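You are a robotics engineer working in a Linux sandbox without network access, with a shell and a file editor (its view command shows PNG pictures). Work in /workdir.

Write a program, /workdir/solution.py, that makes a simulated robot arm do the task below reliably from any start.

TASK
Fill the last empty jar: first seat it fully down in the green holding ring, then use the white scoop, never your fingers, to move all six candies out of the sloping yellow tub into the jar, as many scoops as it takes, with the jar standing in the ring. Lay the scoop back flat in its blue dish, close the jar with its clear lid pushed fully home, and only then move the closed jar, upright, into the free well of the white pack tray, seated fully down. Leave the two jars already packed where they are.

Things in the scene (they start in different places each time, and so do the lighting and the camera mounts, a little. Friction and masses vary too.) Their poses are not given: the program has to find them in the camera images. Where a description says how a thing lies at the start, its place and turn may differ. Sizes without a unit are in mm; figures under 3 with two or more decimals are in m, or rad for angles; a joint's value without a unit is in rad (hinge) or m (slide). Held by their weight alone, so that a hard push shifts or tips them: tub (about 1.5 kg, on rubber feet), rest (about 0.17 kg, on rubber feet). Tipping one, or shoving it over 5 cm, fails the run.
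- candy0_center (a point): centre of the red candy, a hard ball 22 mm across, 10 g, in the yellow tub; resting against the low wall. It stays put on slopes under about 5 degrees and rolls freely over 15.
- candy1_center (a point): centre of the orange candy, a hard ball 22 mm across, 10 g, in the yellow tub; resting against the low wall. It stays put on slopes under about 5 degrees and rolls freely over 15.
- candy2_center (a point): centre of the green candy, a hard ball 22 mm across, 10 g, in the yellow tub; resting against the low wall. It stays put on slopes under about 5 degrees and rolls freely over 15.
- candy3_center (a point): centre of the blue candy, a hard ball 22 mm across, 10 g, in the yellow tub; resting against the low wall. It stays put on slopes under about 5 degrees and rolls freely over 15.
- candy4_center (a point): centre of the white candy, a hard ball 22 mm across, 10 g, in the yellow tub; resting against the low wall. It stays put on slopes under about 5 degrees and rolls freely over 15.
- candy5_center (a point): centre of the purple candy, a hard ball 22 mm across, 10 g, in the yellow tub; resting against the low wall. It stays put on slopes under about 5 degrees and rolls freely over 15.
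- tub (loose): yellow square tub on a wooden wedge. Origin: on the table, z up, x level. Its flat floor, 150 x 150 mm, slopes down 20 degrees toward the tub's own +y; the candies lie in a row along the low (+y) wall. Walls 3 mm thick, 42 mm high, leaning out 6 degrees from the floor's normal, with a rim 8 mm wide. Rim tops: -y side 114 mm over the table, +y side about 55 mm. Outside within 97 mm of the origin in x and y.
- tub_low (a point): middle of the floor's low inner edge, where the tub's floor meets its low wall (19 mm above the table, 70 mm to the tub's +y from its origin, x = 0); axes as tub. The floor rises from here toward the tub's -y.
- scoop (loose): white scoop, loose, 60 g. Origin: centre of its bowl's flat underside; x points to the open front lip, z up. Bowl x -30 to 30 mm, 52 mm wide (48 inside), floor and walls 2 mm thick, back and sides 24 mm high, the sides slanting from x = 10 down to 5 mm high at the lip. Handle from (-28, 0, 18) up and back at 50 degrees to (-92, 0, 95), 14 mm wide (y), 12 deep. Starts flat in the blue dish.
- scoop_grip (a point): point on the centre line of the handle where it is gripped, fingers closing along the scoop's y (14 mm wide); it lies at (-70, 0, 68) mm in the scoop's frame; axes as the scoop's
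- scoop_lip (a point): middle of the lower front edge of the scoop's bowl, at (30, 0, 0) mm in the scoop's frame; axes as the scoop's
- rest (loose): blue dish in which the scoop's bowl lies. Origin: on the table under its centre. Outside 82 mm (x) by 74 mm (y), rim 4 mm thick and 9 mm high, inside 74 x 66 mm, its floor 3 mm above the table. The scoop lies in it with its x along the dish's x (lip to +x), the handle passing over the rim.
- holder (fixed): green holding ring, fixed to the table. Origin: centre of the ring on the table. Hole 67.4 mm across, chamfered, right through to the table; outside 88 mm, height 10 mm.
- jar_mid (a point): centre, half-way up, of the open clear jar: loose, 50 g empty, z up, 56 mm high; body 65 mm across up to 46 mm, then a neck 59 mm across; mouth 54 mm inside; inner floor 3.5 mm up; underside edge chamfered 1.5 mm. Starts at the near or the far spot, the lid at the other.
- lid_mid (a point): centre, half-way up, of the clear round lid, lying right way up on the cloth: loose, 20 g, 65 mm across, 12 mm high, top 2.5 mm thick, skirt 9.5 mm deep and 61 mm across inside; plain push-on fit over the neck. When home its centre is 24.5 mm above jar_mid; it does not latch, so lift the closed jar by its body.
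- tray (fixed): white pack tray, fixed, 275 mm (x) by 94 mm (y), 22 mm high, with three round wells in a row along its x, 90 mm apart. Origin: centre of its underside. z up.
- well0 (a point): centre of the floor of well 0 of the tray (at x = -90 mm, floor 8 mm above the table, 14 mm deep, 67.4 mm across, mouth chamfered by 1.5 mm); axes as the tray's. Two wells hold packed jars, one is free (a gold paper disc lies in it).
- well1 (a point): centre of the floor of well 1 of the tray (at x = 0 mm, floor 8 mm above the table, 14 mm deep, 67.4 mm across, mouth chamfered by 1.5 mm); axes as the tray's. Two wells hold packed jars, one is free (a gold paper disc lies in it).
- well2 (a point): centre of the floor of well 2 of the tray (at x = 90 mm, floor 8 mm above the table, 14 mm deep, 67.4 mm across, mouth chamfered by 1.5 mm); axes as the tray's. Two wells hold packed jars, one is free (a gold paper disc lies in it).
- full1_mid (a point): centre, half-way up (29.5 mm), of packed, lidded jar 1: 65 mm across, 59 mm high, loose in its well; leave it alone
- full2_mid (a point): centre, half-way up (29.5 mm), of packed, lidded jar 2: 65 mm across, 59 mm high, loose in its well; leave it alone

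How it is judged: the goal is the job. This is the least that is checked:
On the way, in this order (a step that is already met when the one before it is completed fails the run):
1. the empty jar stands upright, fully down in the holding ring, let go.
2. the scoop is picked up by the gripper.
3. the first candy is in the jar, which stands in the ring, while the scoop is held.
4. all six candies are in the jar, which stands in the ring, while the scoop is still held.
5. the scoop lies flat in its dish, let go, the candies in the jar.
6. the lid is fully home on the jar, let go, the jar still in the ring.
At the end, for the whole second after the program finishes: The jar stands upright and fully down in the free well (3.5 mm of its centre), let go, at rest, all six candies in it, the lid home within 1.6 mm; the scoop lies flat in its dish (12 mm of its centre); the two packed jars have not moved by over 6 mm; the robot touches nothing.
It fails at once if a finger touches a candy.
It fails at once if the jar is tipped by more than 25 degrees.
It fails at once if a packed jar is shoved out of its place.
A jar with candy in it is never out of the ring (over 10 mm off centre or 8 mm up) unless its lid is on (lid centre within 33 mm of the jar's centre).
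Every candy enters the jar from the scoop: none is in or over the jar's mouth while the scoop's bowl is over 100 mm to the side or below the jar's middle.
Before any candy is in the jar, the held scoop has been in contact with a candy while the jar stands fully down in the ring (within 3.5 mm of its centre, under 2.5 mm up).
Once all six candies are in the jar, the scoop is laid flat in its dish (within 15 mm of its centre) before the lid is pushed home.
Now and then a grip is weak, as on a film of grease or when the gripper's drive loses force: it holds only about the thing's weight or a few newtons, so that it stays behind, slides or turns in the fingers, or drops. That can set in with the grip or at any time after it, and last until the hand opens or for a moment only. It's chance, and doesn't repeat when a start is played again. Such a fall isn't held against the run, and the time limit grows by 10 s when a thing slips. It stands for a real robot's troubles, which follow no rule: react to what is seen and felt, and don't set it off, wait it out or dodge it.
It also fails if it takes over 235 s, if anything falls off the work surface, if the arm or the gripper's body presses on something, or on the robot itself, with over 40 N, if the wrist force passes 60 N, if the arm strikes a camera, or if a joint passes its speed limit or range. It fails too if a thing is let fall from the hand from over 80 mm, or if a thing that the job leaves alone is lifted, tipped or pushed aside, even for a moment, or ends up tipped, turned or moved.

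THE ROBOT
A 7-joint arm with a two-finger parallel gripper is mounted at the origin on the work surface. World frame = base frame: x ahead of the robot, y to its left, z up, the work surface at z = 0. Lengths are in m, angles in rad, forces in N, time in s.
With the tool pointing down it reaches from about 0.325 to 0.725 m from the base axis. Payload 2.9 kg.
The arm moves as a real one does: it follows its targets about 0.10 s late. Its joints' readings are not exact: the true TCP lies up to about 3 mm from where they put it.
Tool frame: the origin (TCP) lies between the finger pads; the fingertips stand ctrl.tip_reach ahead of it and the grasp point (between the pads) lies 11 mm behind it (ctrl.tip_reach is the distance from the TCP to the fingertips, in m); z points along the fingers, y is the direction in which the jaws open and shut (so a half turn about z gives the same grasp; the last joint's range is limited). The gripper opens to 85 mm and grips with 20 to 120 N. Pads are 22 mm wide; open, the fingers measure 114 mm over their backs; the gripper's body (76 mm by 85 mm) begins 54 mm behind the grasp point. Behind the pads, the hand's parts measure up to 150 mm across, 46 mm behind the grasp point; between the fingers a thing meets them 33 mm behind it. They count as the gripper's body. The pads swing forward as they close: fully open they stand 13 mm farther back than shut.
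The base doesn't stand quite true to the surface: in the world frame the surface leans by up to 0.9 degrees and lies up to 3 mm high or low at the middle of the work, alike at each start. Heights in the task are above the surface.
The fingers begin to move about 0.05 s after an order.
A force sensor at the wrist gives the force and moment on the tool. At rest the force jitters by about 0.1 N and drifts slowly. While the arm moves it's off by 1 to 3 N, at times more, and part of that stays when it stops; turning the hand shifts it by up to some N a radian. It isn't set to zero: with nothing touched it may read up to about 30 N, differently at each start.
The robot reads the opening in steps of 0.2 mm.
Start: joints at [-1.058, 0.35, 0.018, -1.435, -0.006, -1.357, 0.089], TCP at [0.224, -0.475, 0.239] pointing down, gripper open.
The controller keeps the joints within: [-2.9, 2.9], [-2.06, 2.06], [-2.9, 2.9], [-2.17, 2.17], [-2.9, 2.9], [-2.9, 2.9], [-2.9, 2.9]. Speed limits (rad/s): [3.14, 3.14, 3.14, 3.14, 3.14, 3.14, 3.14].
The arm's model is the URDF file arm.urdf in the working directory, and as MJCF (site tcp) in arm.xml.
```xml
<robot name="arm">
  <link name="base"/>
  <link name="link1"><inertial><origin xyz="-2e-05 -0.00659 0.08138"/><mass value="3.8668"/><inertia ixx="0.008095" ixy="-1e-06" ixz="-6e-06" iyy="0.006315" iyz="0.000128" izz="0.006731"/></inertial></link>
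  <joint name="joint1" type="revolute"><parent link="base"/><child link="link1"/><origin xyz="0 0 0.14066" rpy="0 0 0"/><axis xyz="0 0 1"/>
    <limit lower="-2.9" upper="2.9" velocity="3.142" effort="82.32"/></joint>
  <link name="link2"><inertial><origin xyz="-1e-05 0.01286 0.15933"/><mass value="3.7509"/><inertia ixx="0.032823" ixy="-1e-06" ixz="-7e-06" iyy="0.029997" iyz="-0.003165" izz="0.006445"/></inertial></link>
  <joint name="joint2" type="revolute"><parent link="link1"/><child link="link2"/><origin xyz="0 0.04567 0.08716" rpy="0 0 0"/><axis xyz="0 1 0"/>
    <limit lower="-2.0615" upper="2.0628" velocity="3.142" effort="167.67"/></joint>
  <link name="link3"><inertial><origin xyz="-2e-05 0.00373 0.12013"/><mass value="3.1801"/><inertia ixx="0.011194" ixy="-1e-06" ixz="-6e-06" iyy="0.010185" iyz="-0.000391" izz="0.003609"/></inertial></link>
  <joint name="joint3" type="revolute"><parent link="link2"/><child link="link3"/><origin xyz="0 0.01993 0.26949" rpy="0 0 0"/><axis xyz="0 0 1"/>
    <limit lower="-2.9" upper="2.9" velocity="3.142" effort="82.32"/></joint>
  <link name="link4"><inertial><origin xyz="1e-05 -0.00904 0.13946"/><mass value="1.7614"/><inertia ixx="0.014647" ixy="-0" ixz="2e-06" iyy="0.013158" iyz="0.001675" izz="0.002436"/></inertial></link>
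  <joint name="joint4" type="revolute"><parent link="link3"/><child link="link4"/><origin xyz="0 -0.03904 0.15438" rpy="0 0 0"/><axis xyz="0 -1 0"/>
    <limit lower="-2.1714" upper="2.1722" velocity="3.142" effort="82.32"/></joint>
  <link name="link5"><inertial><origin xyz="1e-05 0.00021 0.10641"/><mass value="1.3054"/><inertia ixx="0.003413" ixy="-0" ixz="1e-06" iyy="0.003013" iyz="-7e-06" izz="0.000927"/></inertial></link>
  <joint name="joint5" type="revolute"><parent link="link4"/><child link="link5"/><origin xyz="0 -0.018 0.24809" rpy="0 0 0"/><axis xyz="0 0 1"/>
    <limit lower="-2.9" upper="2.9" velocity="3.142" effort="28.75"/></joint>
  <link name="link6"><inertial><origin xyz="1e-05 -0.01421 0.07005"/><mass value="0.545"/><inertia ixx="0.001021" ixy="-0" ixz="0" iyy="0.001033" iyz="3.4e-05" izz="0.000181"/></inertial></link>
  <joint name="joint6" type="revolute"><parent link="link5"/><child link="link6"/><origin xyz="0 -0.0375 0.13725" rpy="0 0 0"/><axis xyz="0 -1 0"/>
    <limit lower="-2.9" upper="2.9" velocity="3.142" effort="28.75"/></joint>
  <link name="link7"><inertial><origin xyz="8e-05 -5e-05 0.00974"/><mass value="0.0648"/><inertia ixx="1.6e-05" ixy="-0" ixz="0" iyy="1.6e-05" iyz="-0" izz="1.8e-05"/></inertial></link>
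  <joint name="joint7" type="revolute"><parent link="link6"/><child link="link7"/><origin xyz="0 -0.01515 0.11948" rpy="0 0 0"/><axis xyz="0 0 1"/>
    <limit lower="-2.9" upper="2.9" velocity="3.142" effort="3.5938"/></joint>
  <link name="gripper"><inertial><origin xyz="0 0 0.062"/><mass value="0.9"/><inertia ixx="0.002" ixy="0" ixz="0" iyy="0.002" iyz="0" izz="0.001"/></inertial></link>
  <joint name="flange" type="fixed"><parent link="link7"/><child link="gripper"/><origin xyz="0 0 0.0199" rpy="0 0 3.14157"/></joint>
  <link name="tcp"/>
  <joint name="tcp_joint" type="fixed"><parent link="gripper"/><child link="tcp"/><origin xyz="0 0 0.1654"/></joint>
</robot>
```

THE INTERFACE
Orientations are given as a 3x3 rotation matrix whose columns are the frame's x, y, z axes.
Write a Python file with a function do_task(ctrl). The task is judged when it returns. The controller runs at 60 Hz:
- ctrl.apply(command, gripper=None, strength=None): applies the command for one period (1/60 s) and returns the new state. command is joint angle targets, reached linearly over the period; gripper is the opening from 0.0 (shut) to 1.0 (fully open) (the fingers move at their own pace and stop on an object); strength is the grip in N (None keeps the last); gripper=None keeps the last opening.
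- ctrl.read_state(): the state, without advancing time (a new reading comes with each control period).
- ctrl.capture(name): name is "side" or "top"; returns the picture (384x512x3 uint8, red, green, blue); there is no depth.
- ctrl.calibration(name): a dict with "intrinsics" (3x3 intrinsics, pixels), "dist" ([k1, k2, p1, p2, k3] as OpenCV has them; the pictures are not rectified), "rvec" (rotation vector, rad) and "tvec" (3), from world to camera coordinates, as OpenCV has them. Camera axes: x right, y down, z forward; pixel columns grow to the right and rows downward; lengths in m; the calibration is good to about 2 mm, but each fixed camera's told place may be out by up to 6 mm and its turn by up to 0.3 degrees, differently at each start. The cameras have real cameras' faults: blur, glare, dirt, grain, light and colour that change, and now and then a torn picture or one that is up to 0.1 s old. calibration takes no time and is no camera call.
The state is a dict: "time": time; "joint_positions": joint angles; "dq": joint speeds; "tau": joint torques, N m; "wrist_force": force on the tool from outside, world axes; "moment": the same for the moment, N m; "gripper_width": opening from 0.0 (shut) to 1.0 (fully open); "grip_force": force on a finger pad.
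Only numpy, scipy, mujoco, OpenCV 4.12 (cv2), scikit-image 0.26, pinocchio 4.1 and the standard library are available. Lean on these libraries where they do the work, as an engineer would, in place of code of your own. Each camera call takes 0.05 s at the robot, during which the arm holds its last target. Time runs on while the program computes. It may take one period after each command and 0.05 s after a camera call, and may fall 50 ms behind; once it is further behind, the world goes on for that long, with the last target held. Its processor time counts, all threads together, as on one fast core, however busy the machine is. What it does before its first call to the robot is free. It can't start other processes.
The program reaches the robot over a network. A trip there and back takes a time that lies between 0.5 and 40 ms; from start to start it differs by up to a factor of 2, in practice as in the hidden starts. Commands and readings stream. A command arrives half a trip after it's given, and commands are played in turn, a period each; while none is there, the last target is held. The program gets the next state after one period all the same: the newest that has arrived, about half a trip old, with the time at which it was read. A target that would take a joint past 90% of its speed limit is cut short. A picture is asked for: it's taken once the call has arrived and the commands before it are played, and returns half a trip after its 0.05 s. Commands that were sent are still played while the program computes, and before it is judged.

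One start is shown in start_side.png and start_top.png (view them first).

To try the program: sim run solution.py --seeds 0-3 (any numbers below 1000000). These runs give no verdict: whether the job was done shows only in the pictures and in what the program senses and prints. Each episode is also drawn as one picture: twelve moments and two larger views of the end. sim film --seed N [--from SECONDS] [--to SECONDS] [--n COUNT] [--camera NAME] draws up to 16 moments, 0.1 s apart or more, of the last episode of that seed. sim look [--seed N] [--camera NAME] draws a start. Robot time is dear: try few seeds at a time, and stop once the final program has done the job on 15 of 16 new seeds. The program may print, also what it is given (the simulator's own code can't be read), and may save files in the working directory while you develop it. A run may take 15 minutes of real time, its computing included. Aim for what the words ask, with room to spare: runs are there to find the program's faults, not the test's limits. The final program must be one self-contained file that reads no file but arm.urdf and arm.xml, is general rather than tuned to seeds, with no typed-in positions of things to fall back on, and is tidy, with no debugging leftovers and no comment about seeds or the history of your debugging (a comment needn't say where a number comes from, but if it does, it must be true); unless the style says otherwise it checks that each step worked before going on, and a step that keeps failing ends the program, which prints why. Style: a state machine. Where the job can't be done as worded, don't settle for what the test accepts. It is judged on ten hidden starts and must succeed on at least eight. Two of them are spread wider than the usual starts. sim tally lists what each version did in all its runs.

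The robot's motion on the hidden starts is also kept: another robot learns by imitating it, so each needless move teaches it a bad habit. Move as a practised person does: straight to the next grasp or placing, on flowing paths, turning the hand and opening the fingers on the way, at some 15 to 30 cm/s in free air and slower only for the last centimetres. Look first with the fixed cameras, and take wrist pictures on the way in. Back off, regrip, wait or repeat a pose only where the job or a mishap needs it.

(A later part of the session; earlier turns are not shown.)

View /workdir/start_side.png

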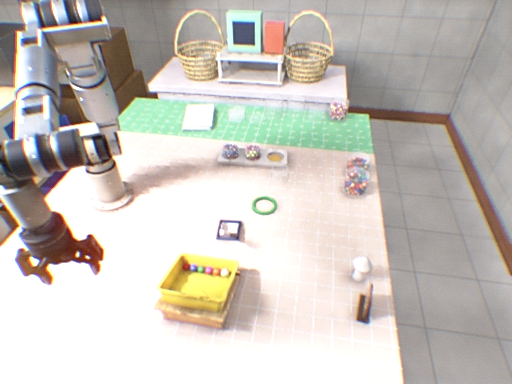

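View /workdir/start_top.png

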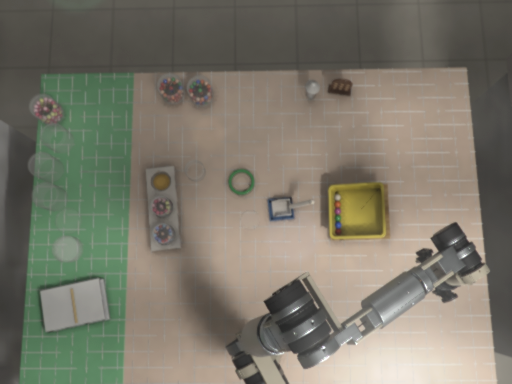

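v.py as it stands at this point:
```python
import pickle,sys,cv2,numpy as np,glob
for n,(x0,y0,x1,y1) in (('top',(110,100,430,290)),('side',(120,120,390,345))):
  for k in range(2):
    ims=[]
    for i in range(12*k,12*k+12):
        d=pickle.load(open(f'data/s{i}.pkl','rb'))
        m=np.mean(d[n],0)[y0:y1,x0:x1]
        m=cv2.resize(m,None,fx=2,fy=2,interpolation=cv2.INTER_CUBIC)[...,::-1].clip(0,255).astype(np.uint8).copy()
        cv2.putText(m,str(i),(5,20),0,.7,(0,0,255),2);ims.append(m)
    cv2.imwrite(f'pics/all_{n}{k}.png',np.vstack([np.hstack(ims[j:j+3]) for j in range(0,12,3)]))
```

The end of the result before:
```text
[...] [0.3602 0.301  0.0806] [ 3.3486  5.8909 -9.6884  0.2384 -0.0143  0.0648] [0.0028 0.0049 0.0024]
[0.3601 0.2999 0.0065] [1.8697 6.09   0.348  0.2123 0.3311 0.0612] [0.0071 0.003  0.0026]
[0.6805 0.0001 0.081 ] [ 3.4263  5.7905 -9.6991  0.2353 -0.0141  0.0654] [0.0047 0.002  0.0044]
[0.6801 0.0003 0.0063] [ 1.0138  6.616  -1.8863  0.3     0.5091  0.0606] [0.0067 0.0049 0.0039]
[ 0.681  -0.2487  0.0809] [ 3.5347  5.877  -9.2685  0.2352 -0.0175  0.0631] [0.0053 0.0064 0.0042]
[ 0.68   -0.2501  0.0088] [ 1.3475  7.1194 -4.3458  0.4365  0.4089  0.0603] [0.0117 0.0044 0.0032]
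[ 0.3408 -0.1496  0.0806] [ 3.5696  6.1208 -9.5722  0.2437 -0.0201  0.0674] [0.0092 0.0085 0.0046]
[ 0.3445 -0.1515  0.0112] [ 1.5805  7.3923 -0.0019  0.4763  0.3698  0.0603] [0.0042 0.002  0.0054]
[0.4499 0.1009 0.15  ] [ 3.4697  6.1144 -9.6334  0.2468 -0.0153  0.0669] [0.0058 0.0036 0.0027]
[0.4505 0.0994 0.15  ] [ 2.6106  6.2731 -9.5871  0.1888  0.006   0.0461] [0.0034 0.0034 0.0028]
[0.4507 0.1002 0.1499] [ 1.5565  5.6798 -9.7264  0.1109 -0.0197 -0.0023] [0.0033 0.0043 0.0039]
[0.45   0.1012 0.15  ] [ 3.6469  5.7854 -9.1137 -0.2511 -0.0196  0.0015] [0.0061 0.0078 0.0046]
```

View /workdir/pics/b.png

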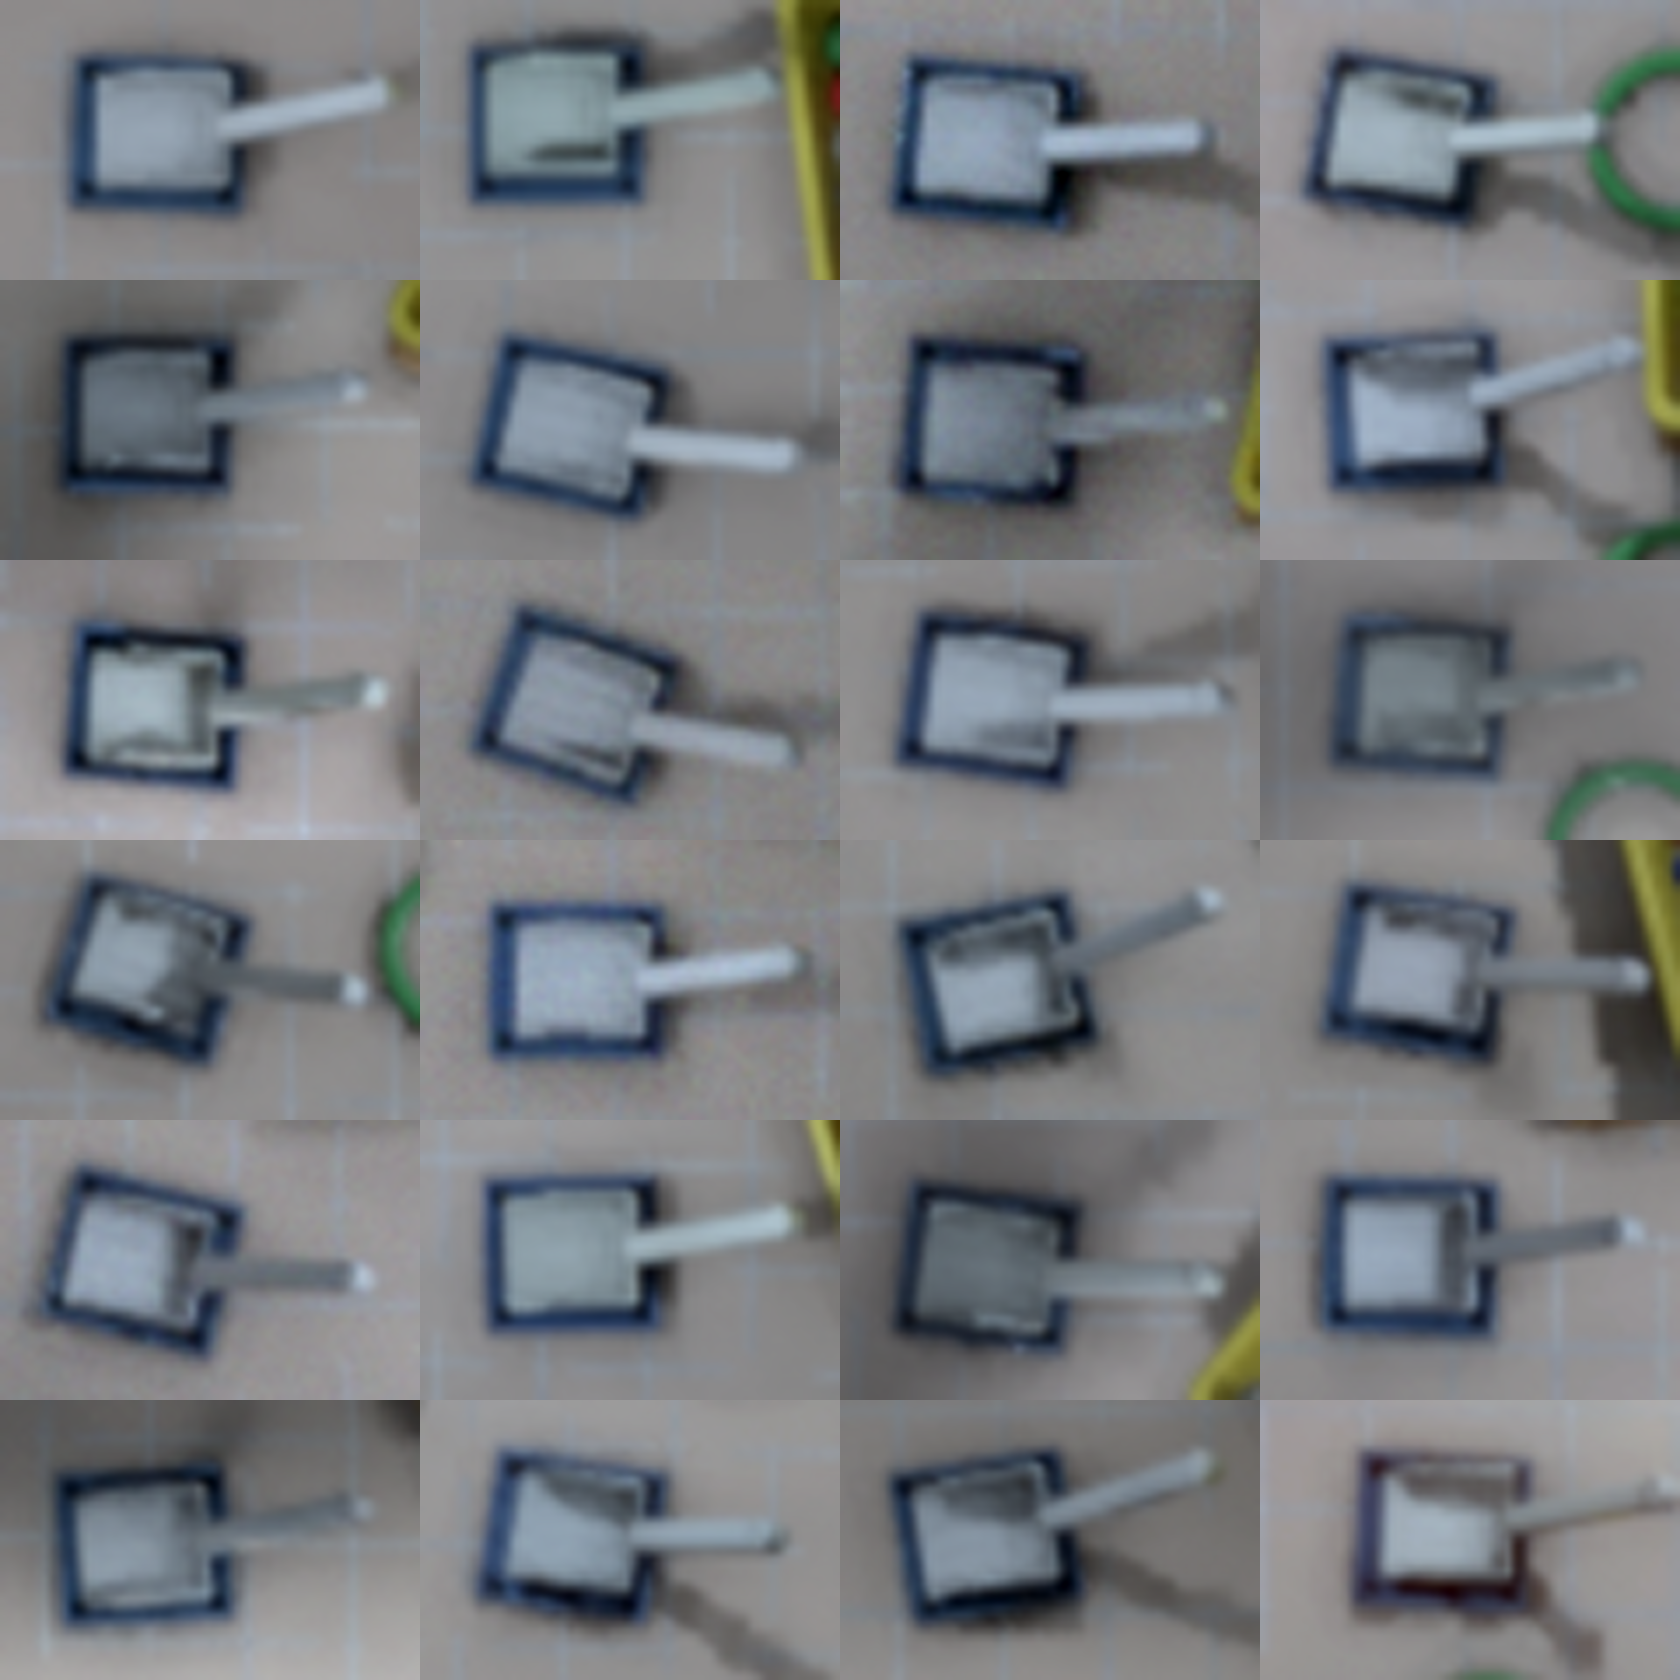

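```bash
cd /workdir; mkdir -p src; cat > src/a_base.py <<'E'
"""Fill the last jar with candies, close it and pack it.

The file has four parts: the shapes of the things, seeing, moving, and the state machine that does
the job. All places are in the frame of the work surface (z = 0 on the cloth), in m and rad.
"""
import cv2
import mujoco
import numpy as np
from scipy import ndimage
from scipy.optimize import least_squares
from scipy.spatial.transform import Rotation

cv2.setNumThreads(1)

# ---------------------------------------------------------------------------------------------
# Shapes
# ---------------------------------------------------------------------------------------------
MM = 1e-3
DEG = np.pi / 180

# The lean of the surface against the robot's base, measured by touching it with the fingertips.
SURFACE_HEIGHT = 5.3 * MM
SURFACE_SLOPE = (-0.0100, -0.0098)

JAR_RADIUS = 32.5 * MM
JAR_HEIGHT = 56 * MM
LID_HOME = 46.5 * MM            # lower edge of the lid over the jar's underside
RING_HEIGHT = 10 * MM
WELL_FLOOR = 8 * MM
WELL_PITCH = 90 * MM
TRAY_HEIGHT = 22 * MM
DISH_FLOOR = 3 * MM
CANDY_RADIUS = 11 * MM
TUB_SLOPE = 20 * DEG
TUB_WALL_LEAN = 26 * DEG        # of the low wall, from the vertical
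FULL_OPENING = 85 * MM


def frame(x=0.0, y=0.0, z=0.0, yaw=0.0, pitch=0.0, roll=0.0):
    """4x4 transform of a pose. A positive pitch points the x axis downward."""
    T = np.eye(4)
    T[:3, :3] = Rotation.from_euler("ZYX", [yaw, pitch, roll]).as_matrix()
    T[:3, 3] = x, y, z
    return T


def pose_of(T):
    return np.r_[T[:3, 3], Rotation.from_matrix(T[:3, :3]).as_euler("ZYX")]


def moved(T, points):
    return np.asarray(points) @ T[:3, :3].T + T[:3, 3]


def placed(T, shape):
    return [[moved(T, piece) for piece in patch] for patch in shape]


def heading(yaw):
    return np.array([np.cos(yaw), np.sin(yaw)])


def wrapped(angle, period=2 * np.pi):
    return (angle + period / 2) % period - period / 2


SURFACE = frame(z=SURFACE_HEIGHT, pitch=-SURFACE_SLOPE[0], roll=SURFACE_SLOPE[1])
# The tub's floor in the tub's frame: origin in the middle of the low edge, z along the normal.
TUB_FLOOR = frame(0, 70 * MM, 19 * MM, roll=-TUB_SLOPE)


# A shape is a list of patches of one colour each, painted in order. A patch is a list of convex
# pieces, and a piece an array of corners. The helpers that make pieces take mm.
def disc(radius, *heights, x=0.0, y=0.0):
    a = np.linspace(0, 2 * np.pi, 32, endpoint=False)
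    return MM * np.vstack([np.c_[x + radius * np.cos(a), y + radius * np.sin(a), np.full(32, z)]
                           for z in heights])


def box(xs, ys, zs):
    return MM * np.array([(x, y, z) for x in xs for y in ys for z in zs], float)


def tube(inner, outer, low, high):
    rims = np.stack([disc(r, z) for r in (inner, outer) for z in (low, high)], axis=1)
    return [np.vstack([rims[i - 1], rims[i]]) for i in range(len(rims))]


def tub_outline(half, corner, height):
    c = half - corner
    corners = [disc(corner, height, x=x, y=y - 75) for x in (-c, c) for y in (-c, c)]
    return moved(TUB_FLOOR, np.vstack(corners))


def in_sectors(*tubes):
    """Tubes cut into eight patches, since a round wall's shade changes on the way round."""
    return [[piece for t in tubes for piece in t[i:i + 4]] for i in range(0, 32, 4)]


def handle_section(x, z):
    return np.vstack([box([x + 4.6], [-7, 7], [z + 3.9]), box([x - 4.6], [-7, 7], [z - 3.9])])


def bowl_side(ys):
    return np.vstack([box([-30, 10], ys, [0, 24]), box([30], ys, [0, 5])])


RING = [tube(33.7, 44, 0, 9), tube(35, 43.5, 10, 10)]
TUB = [[np.vstack([tub_outline(78, 10, -3), tub_outline(87.4, 19, 42)])]]
WELL = [[disc(35, 22)], [disc(30, 8.5)], tube(35, 50, 22, 22)]
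JAR = [[disc(31, 2)]] + in_sectors(tube(30, 32.5, 0, 46), tube(27, 29.5, 46, 56))
LID = [[disc(32.5, 11)]] + in_sectors(tube(30.5, 32.5, 0, 12))
BOWL = [box([-30, 30], [-26, 26], [0, 2]), box([-30, -28], [-26, 26], [0, 24]),
        bowl_side([-26, -24]), bowl_side([24, 26])]
SCOOP = [BOWL[:1], BOWL[1:], [np.vstack([handle_section(-28, 18), handle_section(-92, 95)])],
         [handle_section(-92, 95)]]
DISH = [[box([-41, 41], [-37, 37], [0, 9])], [box([-37, 37], [-33, 33], [9])]]
SCOOP_IN_DISH = DISH + placed(frame(z=DISH_FLOOR), SCOOP)


def finger_setback(opening):
    """How much farther back the fingertips stand at this opening than when shut."""
    link, offset = 57.5 * MM, 5.5 * MM
    return np.sqrt(link ** 2 - offset ** 2) - np.sqrt(link ** 2 - (opening / 2 - offset) ** 2)


HP = np.array([37.5, 30, 42, 85, 19.5, 5, 6, 13.5, 5, 7, 0, 13, 115])


def hand_shape(opening):
    """The black hand in the hand frame: origin at the TCP, z up its axis, y across the jaws."""
    def link(a, b, radius, half_width):
        ends = np.vstack([disc(radius, -half_width, half_width, x=y, y=z)[::4] for y, z in (a, b)])
        return ends[:, [2, 0, 1]]

    half, tip = opening / 2 / MM, finger_setback(opening) / MM - 8
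    pivot, knuckle = np.array([13.2, 93.9]), np.array([half + 7.7, tip + 44.5])
    heel = knuckle + [18, 6.5]
    swing = np.arctan2(pivot[1] - knuckle[1], knuckle[0] - pivot[0]) - 56.7 * DEG
    crank = np.array([30.6, 99.9])
    elbow = crank + 31.7 * heading(-swing)
    finger = [link(pivot, knuckle, HP[5], HP[4]), link(crank, elbow, HP[6], HP[11]), link(elbow, heel, HP[6], HP[4]),
              link(knuckle, heel, HP[8], HP[7])]
    pad = box([-11, 11], [half, half + HP[9]], [tip + HP[10], tip + 42])
    body = [disc(HP[0], HP[12], 155), np.vstack([disc(HP[0], HP[12]), box([-HP[1], HP[1]], [-20, 20], [HP[3]]), box([-18, 18], [-HP[2], HP[2]], [95])])]
    return [[pad, pad * [1, -1, 1]], body + finger + [piece * [1, -1, 1] for piece in finger]]


E
cat > src/b_see.py <<'E'
# ---------------------------------------------------------------------------------------------
# Seeing
# ---------------------------------------------------------------------------------------------
class Trouble(Exception):
    """A step did not work."""


class Grid:
    """Pixels of a picture rectified onto a plane: rows along the plane's x, columns along its y."""

    def __init__(self, xs, ys, step):
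        self.origin, self.step = np.array([xs[0], ys[0]]), step
        self.xy = np.stack(np.meshgrid(np.arange(*xs, step), np.arange(*ys, step), indexing="ij"), -1)

    def distance(self, xy):
        return np.hypot(self.xy[..., 0] - xy[0], self.xy[..., 1] - xy[1])

    def peak(self, score):
        index = np.unravel_index(np.argmax(score), score.shape)
        return self.xy[index], score[index]

    def sample(self, image, xy):
        cells = np.moveaxis((xy - self.origin) / self.step, -1, 0)
        return ndimage.map_coordinates(image, cells, order=1, mode="nearest")

    def band_mean(self, image, inner, outer):
        """Mean over a ring around each pixel."""
        n = int(outer / self.step)
        radius = np.hypot(*np.mgrid[-n:n + 1, -n:n + 1]) * self.step
        kernel = ((radius >= inner) & (radius <= outer)).astype(np.float32)
        return cv2.filter2D(image.astype(np.float32), -1, kernel / kernel.sum())


PLAN = Grid((0.2, 0.82), (-0.58, 0.62), 2.5 * MM)
IN_REACH = (PLAN.distance((0, 0)) > 0.3) & (PLAN.distance((0, 0)) < 0.78)


class Camera:
    """A fixed camera. `tweak` is the turn and shift that correct its told pose."""

    def __init__(self, calibration, fringe):
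        self.K, self.dist = np.array(calibration["intrinsics"]), np.array(calibration["dist"])
        told = np.eye(4)
        told[:3, :3] = Rotation.from_rotvec(np.ravel(calibration["rvec"])).as_matrix()
        told[:3, 3] = np.ravel(calibration["tvec"])
        self.told = told @ SURFACE
        self.tweak = np.zeros(6)
        self.fringe = fringe

    def pose(self):
        turn = cv2.Rodrigues(self.tweak[:3])[0]
        return turn @ self.told[:3, :3], turn @ self.told[:3, 3] + self.tweak[3:]

    def project(self, points):
        R, t = self.pose()
        points = np.array(points, float).reshape(-1, 3)
        return cv2.projectPoints(points, cv2.Rodrigues(R)[0], t, self.K, self.dist)[0][:, 0]

    def rectify(self, image, grid, plane):
        R, t = self.pose()
        corner = moved(plane, np.r_[grid.origin, 0])
        H = np.c_[R @ plane[:3, 1] * grid.step, R @ plane[:3, 0] * grid.step, R @ corner + t]
        maps = cv2.initUndistortRectifyMap(self.K, self.dist, np.linalg.inv(H), np.eye(3),
                                           grid.xy.shape[1::-1], cv2.CV_32FC1)
        return cv2.remap(image, *maps, cv2.INTER_CUBIC, borderMode=cv2.BORDER_REPLICATE)

    def develop(self, shots):
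        """One picture from several, without colour fringes, in which the cloth is (1, 1, 1)."""
        u, v = self.project(box(range(300, 750, 25), range(-350, 350, 25), [0])).astype(int).T
        shots = [s / np.maximum(np.median(s[v, u], axis=0), 1).astype(np.float32) for s in shots]
        image = sum(shots) / len(shots)
        if len(shots) > 2:      # leaving out the extremes gets rid of a torn picture
            image = (sum(shots) - np.max(shots, axis=0) - np.min(shots, axis=0)) / (len(shots) - 2)
        for channel, scale in ((0, 1 - self.fringe), (2, 1 + self.fringe)):
            zoom = cv2.getRotationMatrix2D(tuple(self.K[:2, 2]), 0, scale)
            image[..., channel] = cv2.warpAffine(image[..., channel], zoom, image.shape[1::-1],
                                                 borderMode=cv2.BORDER_REPLICATE)
        return image

    def render(self, shape, clear=False, margin=5, fine=6):
        """How much of each pixel each patch covers, and the top left pixel of that window."""
        pieces = [piece for patch in shape for piece in patch]
        pixels = self.project(np.vstack(pieces))
        corner = np.floor(pixels.min(0)).astype(int) - margin
        size = np.ceil(pixels.max(0)).astype(int) + margin + 1 - corner
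        pixels = np.round((pixels - corner + 0.5) * fine - 0.5).astype(np.int32)
        outlines = iter(np.split(pixels, np.cumsum([len(piece) for piece in pieces])))
        masks = np.zeros((len(shape), size[1] * fine, size[0] * fine), np.uint8)
        for i, patch in enumerate(shape):
            for _ in patch:
                cv2.fillConvexPoly(masks[i], cv2.convexHull(next(outlines)), 255)
            if not clear:
                masks[:i] &= ~masks[i]
        cover = np.dstack([cv2.resize(m, tuple(size), interpolation=cv2.INTER_AREA) for m in masks])
        return ndimage.gaussian_filter(cover / np.float32(255), (0.7, 0.7, 0)), corner


def brightness(image):
    return image @ np.float32([0.3, 0.55, 0.15])


def greenness(image):
    return (image[..., 1] - (image[..., 0] + image[..., 2]) / 2) / (brightness(image) + 0.2)


def yellowness(image):
    return (np.minimum(image[..., 0], image[..., 1]) - image[..., 2]) / (brightness(image) + 0.1)


def tub_colour(image):
    """1 on the tub, 0 on the cloth and on the wedge, which is redder."""
    not_red = (image[..., 1] - image[..., 0]) / (brightness(image) + 0.1)
    return np.clip(yellowness(image) / 0.5, 0, 1) * np.clip((not_red + 0.15) / 0.15, 0, 1)


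def faint_detail(image):
    """Small local changes of brightness, which is all that clear things show."""
    level = np.log(brightness(image) + 0.05)
    coarse = cv2.medianBlur(np.clip(level * 100 + 180, 0, 255).astype(np.uint8), 21)
    coarse = (cv2.GaussianBlur(coarse.astype(np.float32), (0, 0), 2) - 180) / 100
    return level - coarse


def window(image, corner, size):
    centre = corner + (np.array(size) - 1) / 2
    return np.atleast_3d(cv2.getRectSubPix(image, tuple(size), tuple(map(float, centre))))


def align(camera, image, shape, reach=3, clear=False, backdrop=None):
    """Slide a shape over a picture, its patches taking whatever colours fit best.

    Returns the shift in pixels and the share of the picture's contrast that the shape explains.
    `backdrop` is a grey picture of the scene without the thing.
    """
    cover, corner = camera.render(shape, clear)
    size = cover.shape[1::-1]
    near = ndimage.binary_dilation(cover.sum(2) > 0.2, iterations=3)
    rows, columns = np.nonzero(near)
    ground = np.c_[np.ones(len(rows)), rows / size[1] - 0.5, columns / size[0] - 0.5]

    def regressors(cover, corner):
        behind = 1 if clear else 1 - cover[near].sum(1, keepdims=True)
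        if backdrop is not None:
            behind = behind * window(backdrop, corner, size)[near]
        return np.c_[cover[near], behind * ground]

    def colours(A, seen, weight=1.0):
        return np.linalg.solve(A.T @ (A * weight) + 1e-3 * np.eye(A.shape[1]), A.T @ (seen * weight))

    def explained(cover, corner):
        seen, A = window(image, corner, size)[near], regressors(cover, corner)
        left = [np.sum((seen - B @ colours(B, seen)) ** 2) + 1e-5 * len(seen) for B in (A, ground)]
        return 1 - left[0] / left[1]

    def slid(shift):
        matrix = np.float32([[1, 0, shift[0]], [0, 1, shift[1]]])
        return np.atleast_3d(cv2.warpAffine(cover, matrix, size))

    steps = np.mgrid[-reach:reach + 1, -reach:reach + 1].reshape(2, -1).T
    whole = max(steps, key=lambda step: explained(cover, corner + step))
    corner, part, weight = corner + whole, np.zeros(2), np.ones((len(rows), 1))
    seen = window(image, corner, size)[near]
    for _ in range(6):
        A = regressors(slid(part), corner)
        colour = colours(A, seen, weight)
        error = seen - A @ colour
        squared = np.sum(error ** 2, axis=1, keepdims=True)
        weight = 1 / (1 + squared / (4 * squared.mean() + 1e-9))
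        slopes = [(regressors(slid(part + d / 2), corner) - regressors(slid(part - d / 2), corner)) @ colour
                  for d in np.eye(2)]
        J = np.stack([((s - A @ colours(A, s, weight)) * weight ** 0.5).ravel() for s in slopes], 1)
        part = np.clip(part + np.linalg.lstsq(J, (error * weight ** 0.5).ravel(), rcond=None)[0], -1.5, 1.5)
    return whole + part, explained(slid(part), corner)


def best_yaw(camera, image, shape, xy, yaw):
    """Refine a rough yaw by fitting parabolas to how well the shape fits."""
    for step, reach in ((5 * DEG, 2), (2 * DEG, 2)):
        low, mid, high = (align(camera, image, placed(frame(*xy, 0, yaw + d), shape), reach)[1]
                          for d in (-step, 0, step))
        yaw += step * np.clip((high - low) / max(2 * (2 * mid - low - high), 1e-6), -1.5, 1.5)
    return yaw


def square_mask(xy, yaw, half_x, half_y):
    offset = PLAN.xy - xy
    return (np.abs(offset @ heading(yaw)) < half_x) & (np.abs(offset @ heading(yaw + np.pi / 2)) < half_y)


def spot_tub(camera, image):
    """Rough place and yaw of the tub. Its low side is the one where the candies lie."""
    colour = camera.rectify(tub_colour(image), PLAN, frame(z=85 * MM))
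    middle, score = PLAN.peak(PLAN.band_mean(colour, 0, 85 * MM))
    if score < 0.3:
        raise Trouble("the tub is not to be seen")
    labels, _ = ndimage.label((colour > 0.4) & (PLAN.distance(middle) < 0.15))
    region = labels == 1 + np.argmax(np.bincount(labels.ravel())[1:])
    centre, _, angle = cv2.minAreaRect(PLAN.xy[region].astype(np.float32))
    row = moved(TUB_FLOOR, box(range(-55, 56, 5), [-11], [11]))

    def yellow_along_row(yaw):
        u, v = camera.project(moved(frame(*centre, 0, yaw), row)).round().astype(int).T
        return tub_colour(image[v, u]).mean()

    yaw = wrapped(min(angle * DEG + np.arange(4) * np.pi / 2, key=yellow_along_row))
    return centre - 14 * MM * heading(yaw), yaw


def spot_ring(camera, image, free):
    green = np.clip(camera.rectify(greenness(image), PLAN, frame(z=8 * MM)), -0.1, 0.3)
    beside = np.maximum(PLAN.band_mean(green, 0, 28 * MM), PLAN.band_mean(green, 50 * MM, 58 * MM))
    xy, score = PLAN.peak((PLAN.band_mean(green, 35 * MM, 43 * MM) - beside) * free)
    if score < 0.06:
        raise Trouble("the ring is not to be seen")
    return xy


def spot_dish(camera, image, free):
    """Rough place and yaw of the dish: a dark frame around the pale bowl, broken by the handle."""
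    plan = camera.rectify(brightness(image), PLAN, frame(z=8 * MM))
    dark = 1 - plan / (cv2.morphologyEx(plan, cv2.MORPH_CLOSE, np.ones((11, 11))) + 0.01)
    dark = np.clip(dark, 0, 0.5)
    cells = np.moveaxis(np.mgrid[-24:25, -24:25], 0, -1) * PLAN.step
    found = []
    for yaw in np.arange(0, 90, 7.5) * DEG:
        size = np.maximum(np.abs(cells @ heading(yaw)), np.abs(cells @ heading(yaw + np.pi / 2)))
        rim, bowl = (size > 30 * MM) & (size < 38 * MM), size < 22 * MM
        score = cv2.filter2D(dark, -1, rim / rim.sum() - bowl / bowl.sum())
        found.append((*PLAN.peak(score * free), yaw))
    xy, score, yaw = max(found, key=lambda f: f[1])
    if score < 0.1:
        raise Trouble("the dish is not to be seen")
    return xy, wrapped(max(yaw + np.arange(4) * np.pi / 2, key=lambda turn: align(
        camera, image, placed(frame(*xy, 0, turn), SCOOP_IN_DISH), reach=1)[1]))


def spot_tray(camera, image, free):
    """Rough place of the free well, the tray's yaw, and the tray's middle counted in wells from it."""
    plan = camera.rectify(image, PLAN, frame(z=WELL_FLOOR))
    gold = np.clip(yellowness(plan), -0.1, 0.5)
    well, score = PLAN.peak((PLAN.band_mean(gold, 0, 27 * MM) - PLAN.band_mean(gold, 36 * MM, 46 * MM)) * free)
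    if score < 0.12:
        raise Trouble("the free well is not to be seen")
    level = np.log(np.maximum(camera.rectify(image, PLAN, frame(z=45 * MM)), 0) + 0.1)
    speckle = np.abs(level - cv2.GaussianBlur(level, (0, 0), 2)).sum(2)
    speckle = PLAN.band_mean(np.minimum(speckle, 0.3), 0, 26 * MM)

    def packed_jars(layout):
        yaw, middle = layout
        wells = np.array([middle + i for i in (-1, 0, 1) if middle + i])
        return PLAN.sample(speckle, well + np.outer(wells * WELL_PITCH, heading(yaw))).prod()

    layouts = [(yaw, middle) for yaw in np.arange(-90, 90, 1.5) * DEG for middle in (-1, 0, 1)]
    return (well, *max(layouts, key=packed_jars))


def circle_score(camera, detail, radius, height):
    """Evidence for a clear round thing: a thin dark outline, or in shade a paler inside."""
    plan = camera.rectify(cv2.GaussianBlur(detail, (0, 0), 0.7), PLAN, frame(z=height))
    dx, dy = np.gradient(plan)
    (dxx, dxy), dyy = np.gradient(dx), np.gradient(dy, axis=1)
    total = np.zeros_like(plan)
    angles = np.linspace(0, 2 * np.pi, 40, endpoint=False)
    for c, s in heading(angles).T.tolist():
        ridge = np.clip(c * c * dxx + 2 * c * s * dxy + s * s * dyy, -0.004, 0.004) / 0.004
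        edge = np.clip(-c * dx - s * dy, -0.005, 0.005) / 0.005
        for evidence, r in ((ridge, radius), (edge, radius - 3 * MM)):
            shift = np.float32([[1, 0, -s * r / PLAN.step], [0, 1, -c * r / PLAN.step]])
            total += cv2.warpAffine(evidence, shift, plan.shape[::-1])
    return total / (2 * len(angles))


E
cat > build.sh <<'E'
cd /workdir; cat src/[a-e]_*.py > solution.py
E
sh build.sh
cat > t1.py <<'E'
from solution import *
import pickle,time
np.set_printoptions(precision=3,suppress=True,linewidth=200)
for i in range(24):
    d=pickle.load(open(f'data/s{i}.pkl','rb'));t0=time.time()
    top,side=Camera(d['cal']['top'],0),Camera(d['cal']['side'],.005)
    T,S=top.develop(d['top'][:4]),side.develop(d['side'][:4])
    tub,ty=spot_tub(top,T);free=IN_REACH&~square_mask(tub,ty,.11,.11)
    ring=spot_ring(top,T,free);free=free&(PLAN.distance(ring)>.06)
    well,wy,mid=spot_tray(top,T,free);free=free&~square_mask(well+mid*.09*heading(wy),wy,.16,.07)
    dish,dy=spot_dish(top,T,free);free=free&(PLAN.distance(dish)>.06)
    sc=circle_score(top,faint_detail(T),.0315,.008)*free;o=[]
    for k in range(3):
        xy,s=PLAN.peak(sc);sc=sc*(PLAN.distance(xy)>.055);o.append(np.r_[xy,s])
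    ty2=best_yaw(top,tub_colour(T),TUB,tub,ty);ty3=best_yaw(side,tub_colour(S),TUB,tub,ty)
    dy2=best_yaw(top,T,SCOOP_IN_DISH,dish,dy);dy3=best_yaw(side,S,SCOOP_IN_DISH,dish,dy)
    print(i,tub,np.degrees([ty,ty2,ty3]).round(1),ring,well,round(wy/DEG),mid,dish,np.degrees([dy,dy2,dy3]).round(1),*o,round(time.time()-t0,2))
E
export OMP_NUM_THREADS=1 OPENBLAS_NUM_THREADS=1; python3 t1.py
```

```text
0 [ 0.485 -0.374] [-14.  -13.7 -16. ] [0.625 0.035] [0.475 0.305] -18 1 [ 0.56  -0.145] [90.  89.1 88.8] [0.56  0.145 0.984] [0.66  0.155 0.87 ] [ 0.258 -0.508  0.666] 0.76
1 [ 0.469 -0.2  ] [ 8.7  7.2 -1.8] [ 0.653 -0.118] [0.375 0.407] 0 1 [ 0.498 -0.005] [90.  90.3 90.3] [0.545 0.175 0.999] [0.393 0.22  0.942] [ 0.623 -0.18   0.725] 0.65
2 [ 0.472 -0.302] [-12.5 -12.7 -14.1] [ 0.7   -0.078] [0.538 0.255] 12 0 [ 0.445 -0.033] [82.5 84.6 83.3] [0.685 0.167 0.992] [0.545 0.067 0.934] [ 0.535 -0.468  0.639] 0.61
3 [ 0.578 -0.27 ] [21.3 18.9 16.8] [ 0.573 -0.11 ] [0.425 0.332] -9 1 [0.573 0.025] [82.5 82.5 86.4] [0.403 0.222 0.998] [0.605 0.132 0.819] [ 0.575 -0.043  0.626] 0.62
4 [ 0.549 -0.228] [-26.6 -28.  -33.7] [ 0.68  -0.018] [0.548 0.332] 4 -1 [ 0.495 -0.01 ] [82.5 85.9 87. ] [0.588 0.122 0.987] [0.463 0.097 0.735] [ 0.688 -0.368  0.666] 0.6
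5 [ 0.605 -0.273] [ 0.  -2.2 -7.2] [ 0.655 -0.105] [0.393 0.397] 10 1 [ 0.41  -0.128] [75.  74.6 85.5] [0.625 0.177 0.998] [0.53  0.05  0.899] [ 0.248 -0.55   0.648] 0.6
6 [ 0.441 -0.254] [-10.9 -13.  -14. ] [0.68  0.085] [0.513 0.297] 10 0 [ 0.43 -0.05] [90.  86.7 83.7] [0.475 0.107 0.988] [0.595 0.185 0.907] [ 0.45  -0.138  0.735] 0.66
7 [ 0.608 -0.211] [4.4 2.8 3. ] [ 0.455 -0.15 ] [0.415 0.267] -10 1 [ 0.548 -0.023] [97.5 98.2 96.1] [0.683 0.055 0.997] [0.458 0.097 0.953] [ 0.255 -0.553  0.628] 0.59
8 [ 0.48  -0.336] [70.3 69.2 59.8] [0.698 0.04 ] [0.57  0.285] 7 -1 [ 0.503 -0.075] [90.  85.6 84.4] [0.47  0.102 0.893] [0.575 0.052 0.738] [ 0.645 -0.29   0.655] 0.63
9 [ 0.57  -0.298] [14.  13.3 14.5] [ 0.658 -0.055] [0.53 0.42] 12 -1 [ 0.453 -0.078] [67.5 69.5 68.6] [0.67  0.165 0.996] [0.448 0.205 0.929] [ 0.265 -0.503  0.649] 0.66
10 [ 0.516 -0.359] [ 0.  -1.6 -4.7] [ 0.638 -0.095] [0.39 0.28] -6 1 [ 0.475 -0.128] [82.5 78.2 78.4] [0.448 0.13  0.985] [0.658 0.02  0.98 ] [ 0.25  -0.548  0.618] 0.74
11 [ 0.434 -0.325] [ 3.6  2.6 -2.2] [ 0.455 -0.075] [0.488 0.332] 9 0 [0.533 0.027] [82.5 85.7 84.3] [ 0.243 -0.55   0.648] [0.545 0.217 0.591] [ 0.583 -0.273  0.59 ] 0.72
12 [ 0.492 -0.279] [-9.5 -9.9 -4. ] [ 0.518 -0.128] [0.42  0.405] 10 0 [0.508 0.027] [75.  73.6 74.2] [0.65  0.215 0.994] [0.555 0.25  0.955] [ 0.558 -0.175  0.72 ] 0.6
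13 [ 0.618 -0.159] [-15.3 -15.9 -17.8] [0.545 0.097] [0.455 0.332] -10 1 [ 0.47  -0.028] [90.  87.4 88.7] [0.628 0.025 0.985] [0.425 0.217 0.836] [ 0.638 -0.365  0.685] 0.6
14 [ 0.584 -0.234] [22.6 20.8 25.4] [ 0.635 -0.023] [0.565 0.402] -2 -1 [0.505 0.005] [105.  102.2 102.7] [0.668 0.165 0.997] [0.503 0.177 0.891] [0.303 0.43  0.704] 0.7
15 [ 0.493 -0.198] [-74.7 -78.5 -85.2] [ 0.675 -0.02 ] [0.645 0.252] 12 -1 [ 0.453 -0.03 ] [-97.5 -99.4 -99.8] [0.478 0.092 0.99 ] [0.578 0.075 0.931] [ 0.415 -0.09   0.713] 0.87
16 [ 0.611 -0.241] [ 0.  -1.3 -1.5] [ 0.66  -0.063] [0.63  0.267] 6 -1 [ 0.465 -0.108] [75.  76.2 75. ] [0.583 0.112 0.996] [0.7   0.072 0.775] [ 0.69  -0.12   0.769] 0.87
17 [ 0.505 -0.251] [18.4 16.1 12.5] [ 0.64  -0.095] [0.43  0.307] 3 1 [ 0.44  -0.055] [90.  93.  95.6] [0.488 0.197 0.992] [0.65  0.065 0.974] [ 0.515 -0.398  0.703] 0.83
18 [ 0.401 -0.301] [-38.7 -41.7 -40.3] [ 0.603 -0.   ] [0.53  0.287] 6 -1 [ 0.473 -0.108] [82.5 79.2 79.2] [0.595 0.172 0.979] [0.448 0.09  0.886] [ 0.5   -0.215  0.67 ] 0.89
19 [ 0.615 -0.211] [-171.9 -170.2 -180.1] [ 0.595 -0.05 ] [0.458 0.29 ] 3 1 [ 0.445 -0.07 ] [90.  89.2 88.5] [0.598 0.112 0.996] [ 0.645 -0.093  0.856] [ 0.555 -0.1    0.838] 0.86
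20 [ 0.556 -0.253] [17.4 15.9 16.8] [ 0.633 -0.053] [0.523 0.352] -3 0 [ 0.443 -0.05 ] [97.5 95.3 93. ] [0.635 0.12  0.835] [ 0.65  -0.115  0.72 ] [ 0.505 -0.055  0.708] 0.84
21 [ 0.479 -0.167] [15.9 14.9 15.2] [0.635 0.022] [0.598 0.382] 7 -1 [0.508 0.102] [82.5 85.3 84.7] [0.585 0.212 0.996] [0.483 0.25  0.902] [0.38  0.425 0.729] 0.82
22 [ 0.545 -0.376] [22.6 20.3 19.3] [0.525 0.057] [0.505 0.367] 7 0 [ 0.525 -0.138] [ 97.5 100.4 100.6] [0.42  0.187 0.987] [0.623 0.175 0.954] [ 0.513 -0.27   0.608] 0.9
23 [ 0.412 -0.362] [-33.7 -34.6 -34.5] [ 0.465 -0.113] [0.47  0.312] 0 0 [ 0.578 -0.093] [90.  87.4 89. ] [0.535 0.087 0.996] [0.673 0.012 0.943] [ 0.52  -0.075  0.692] 0.88
```

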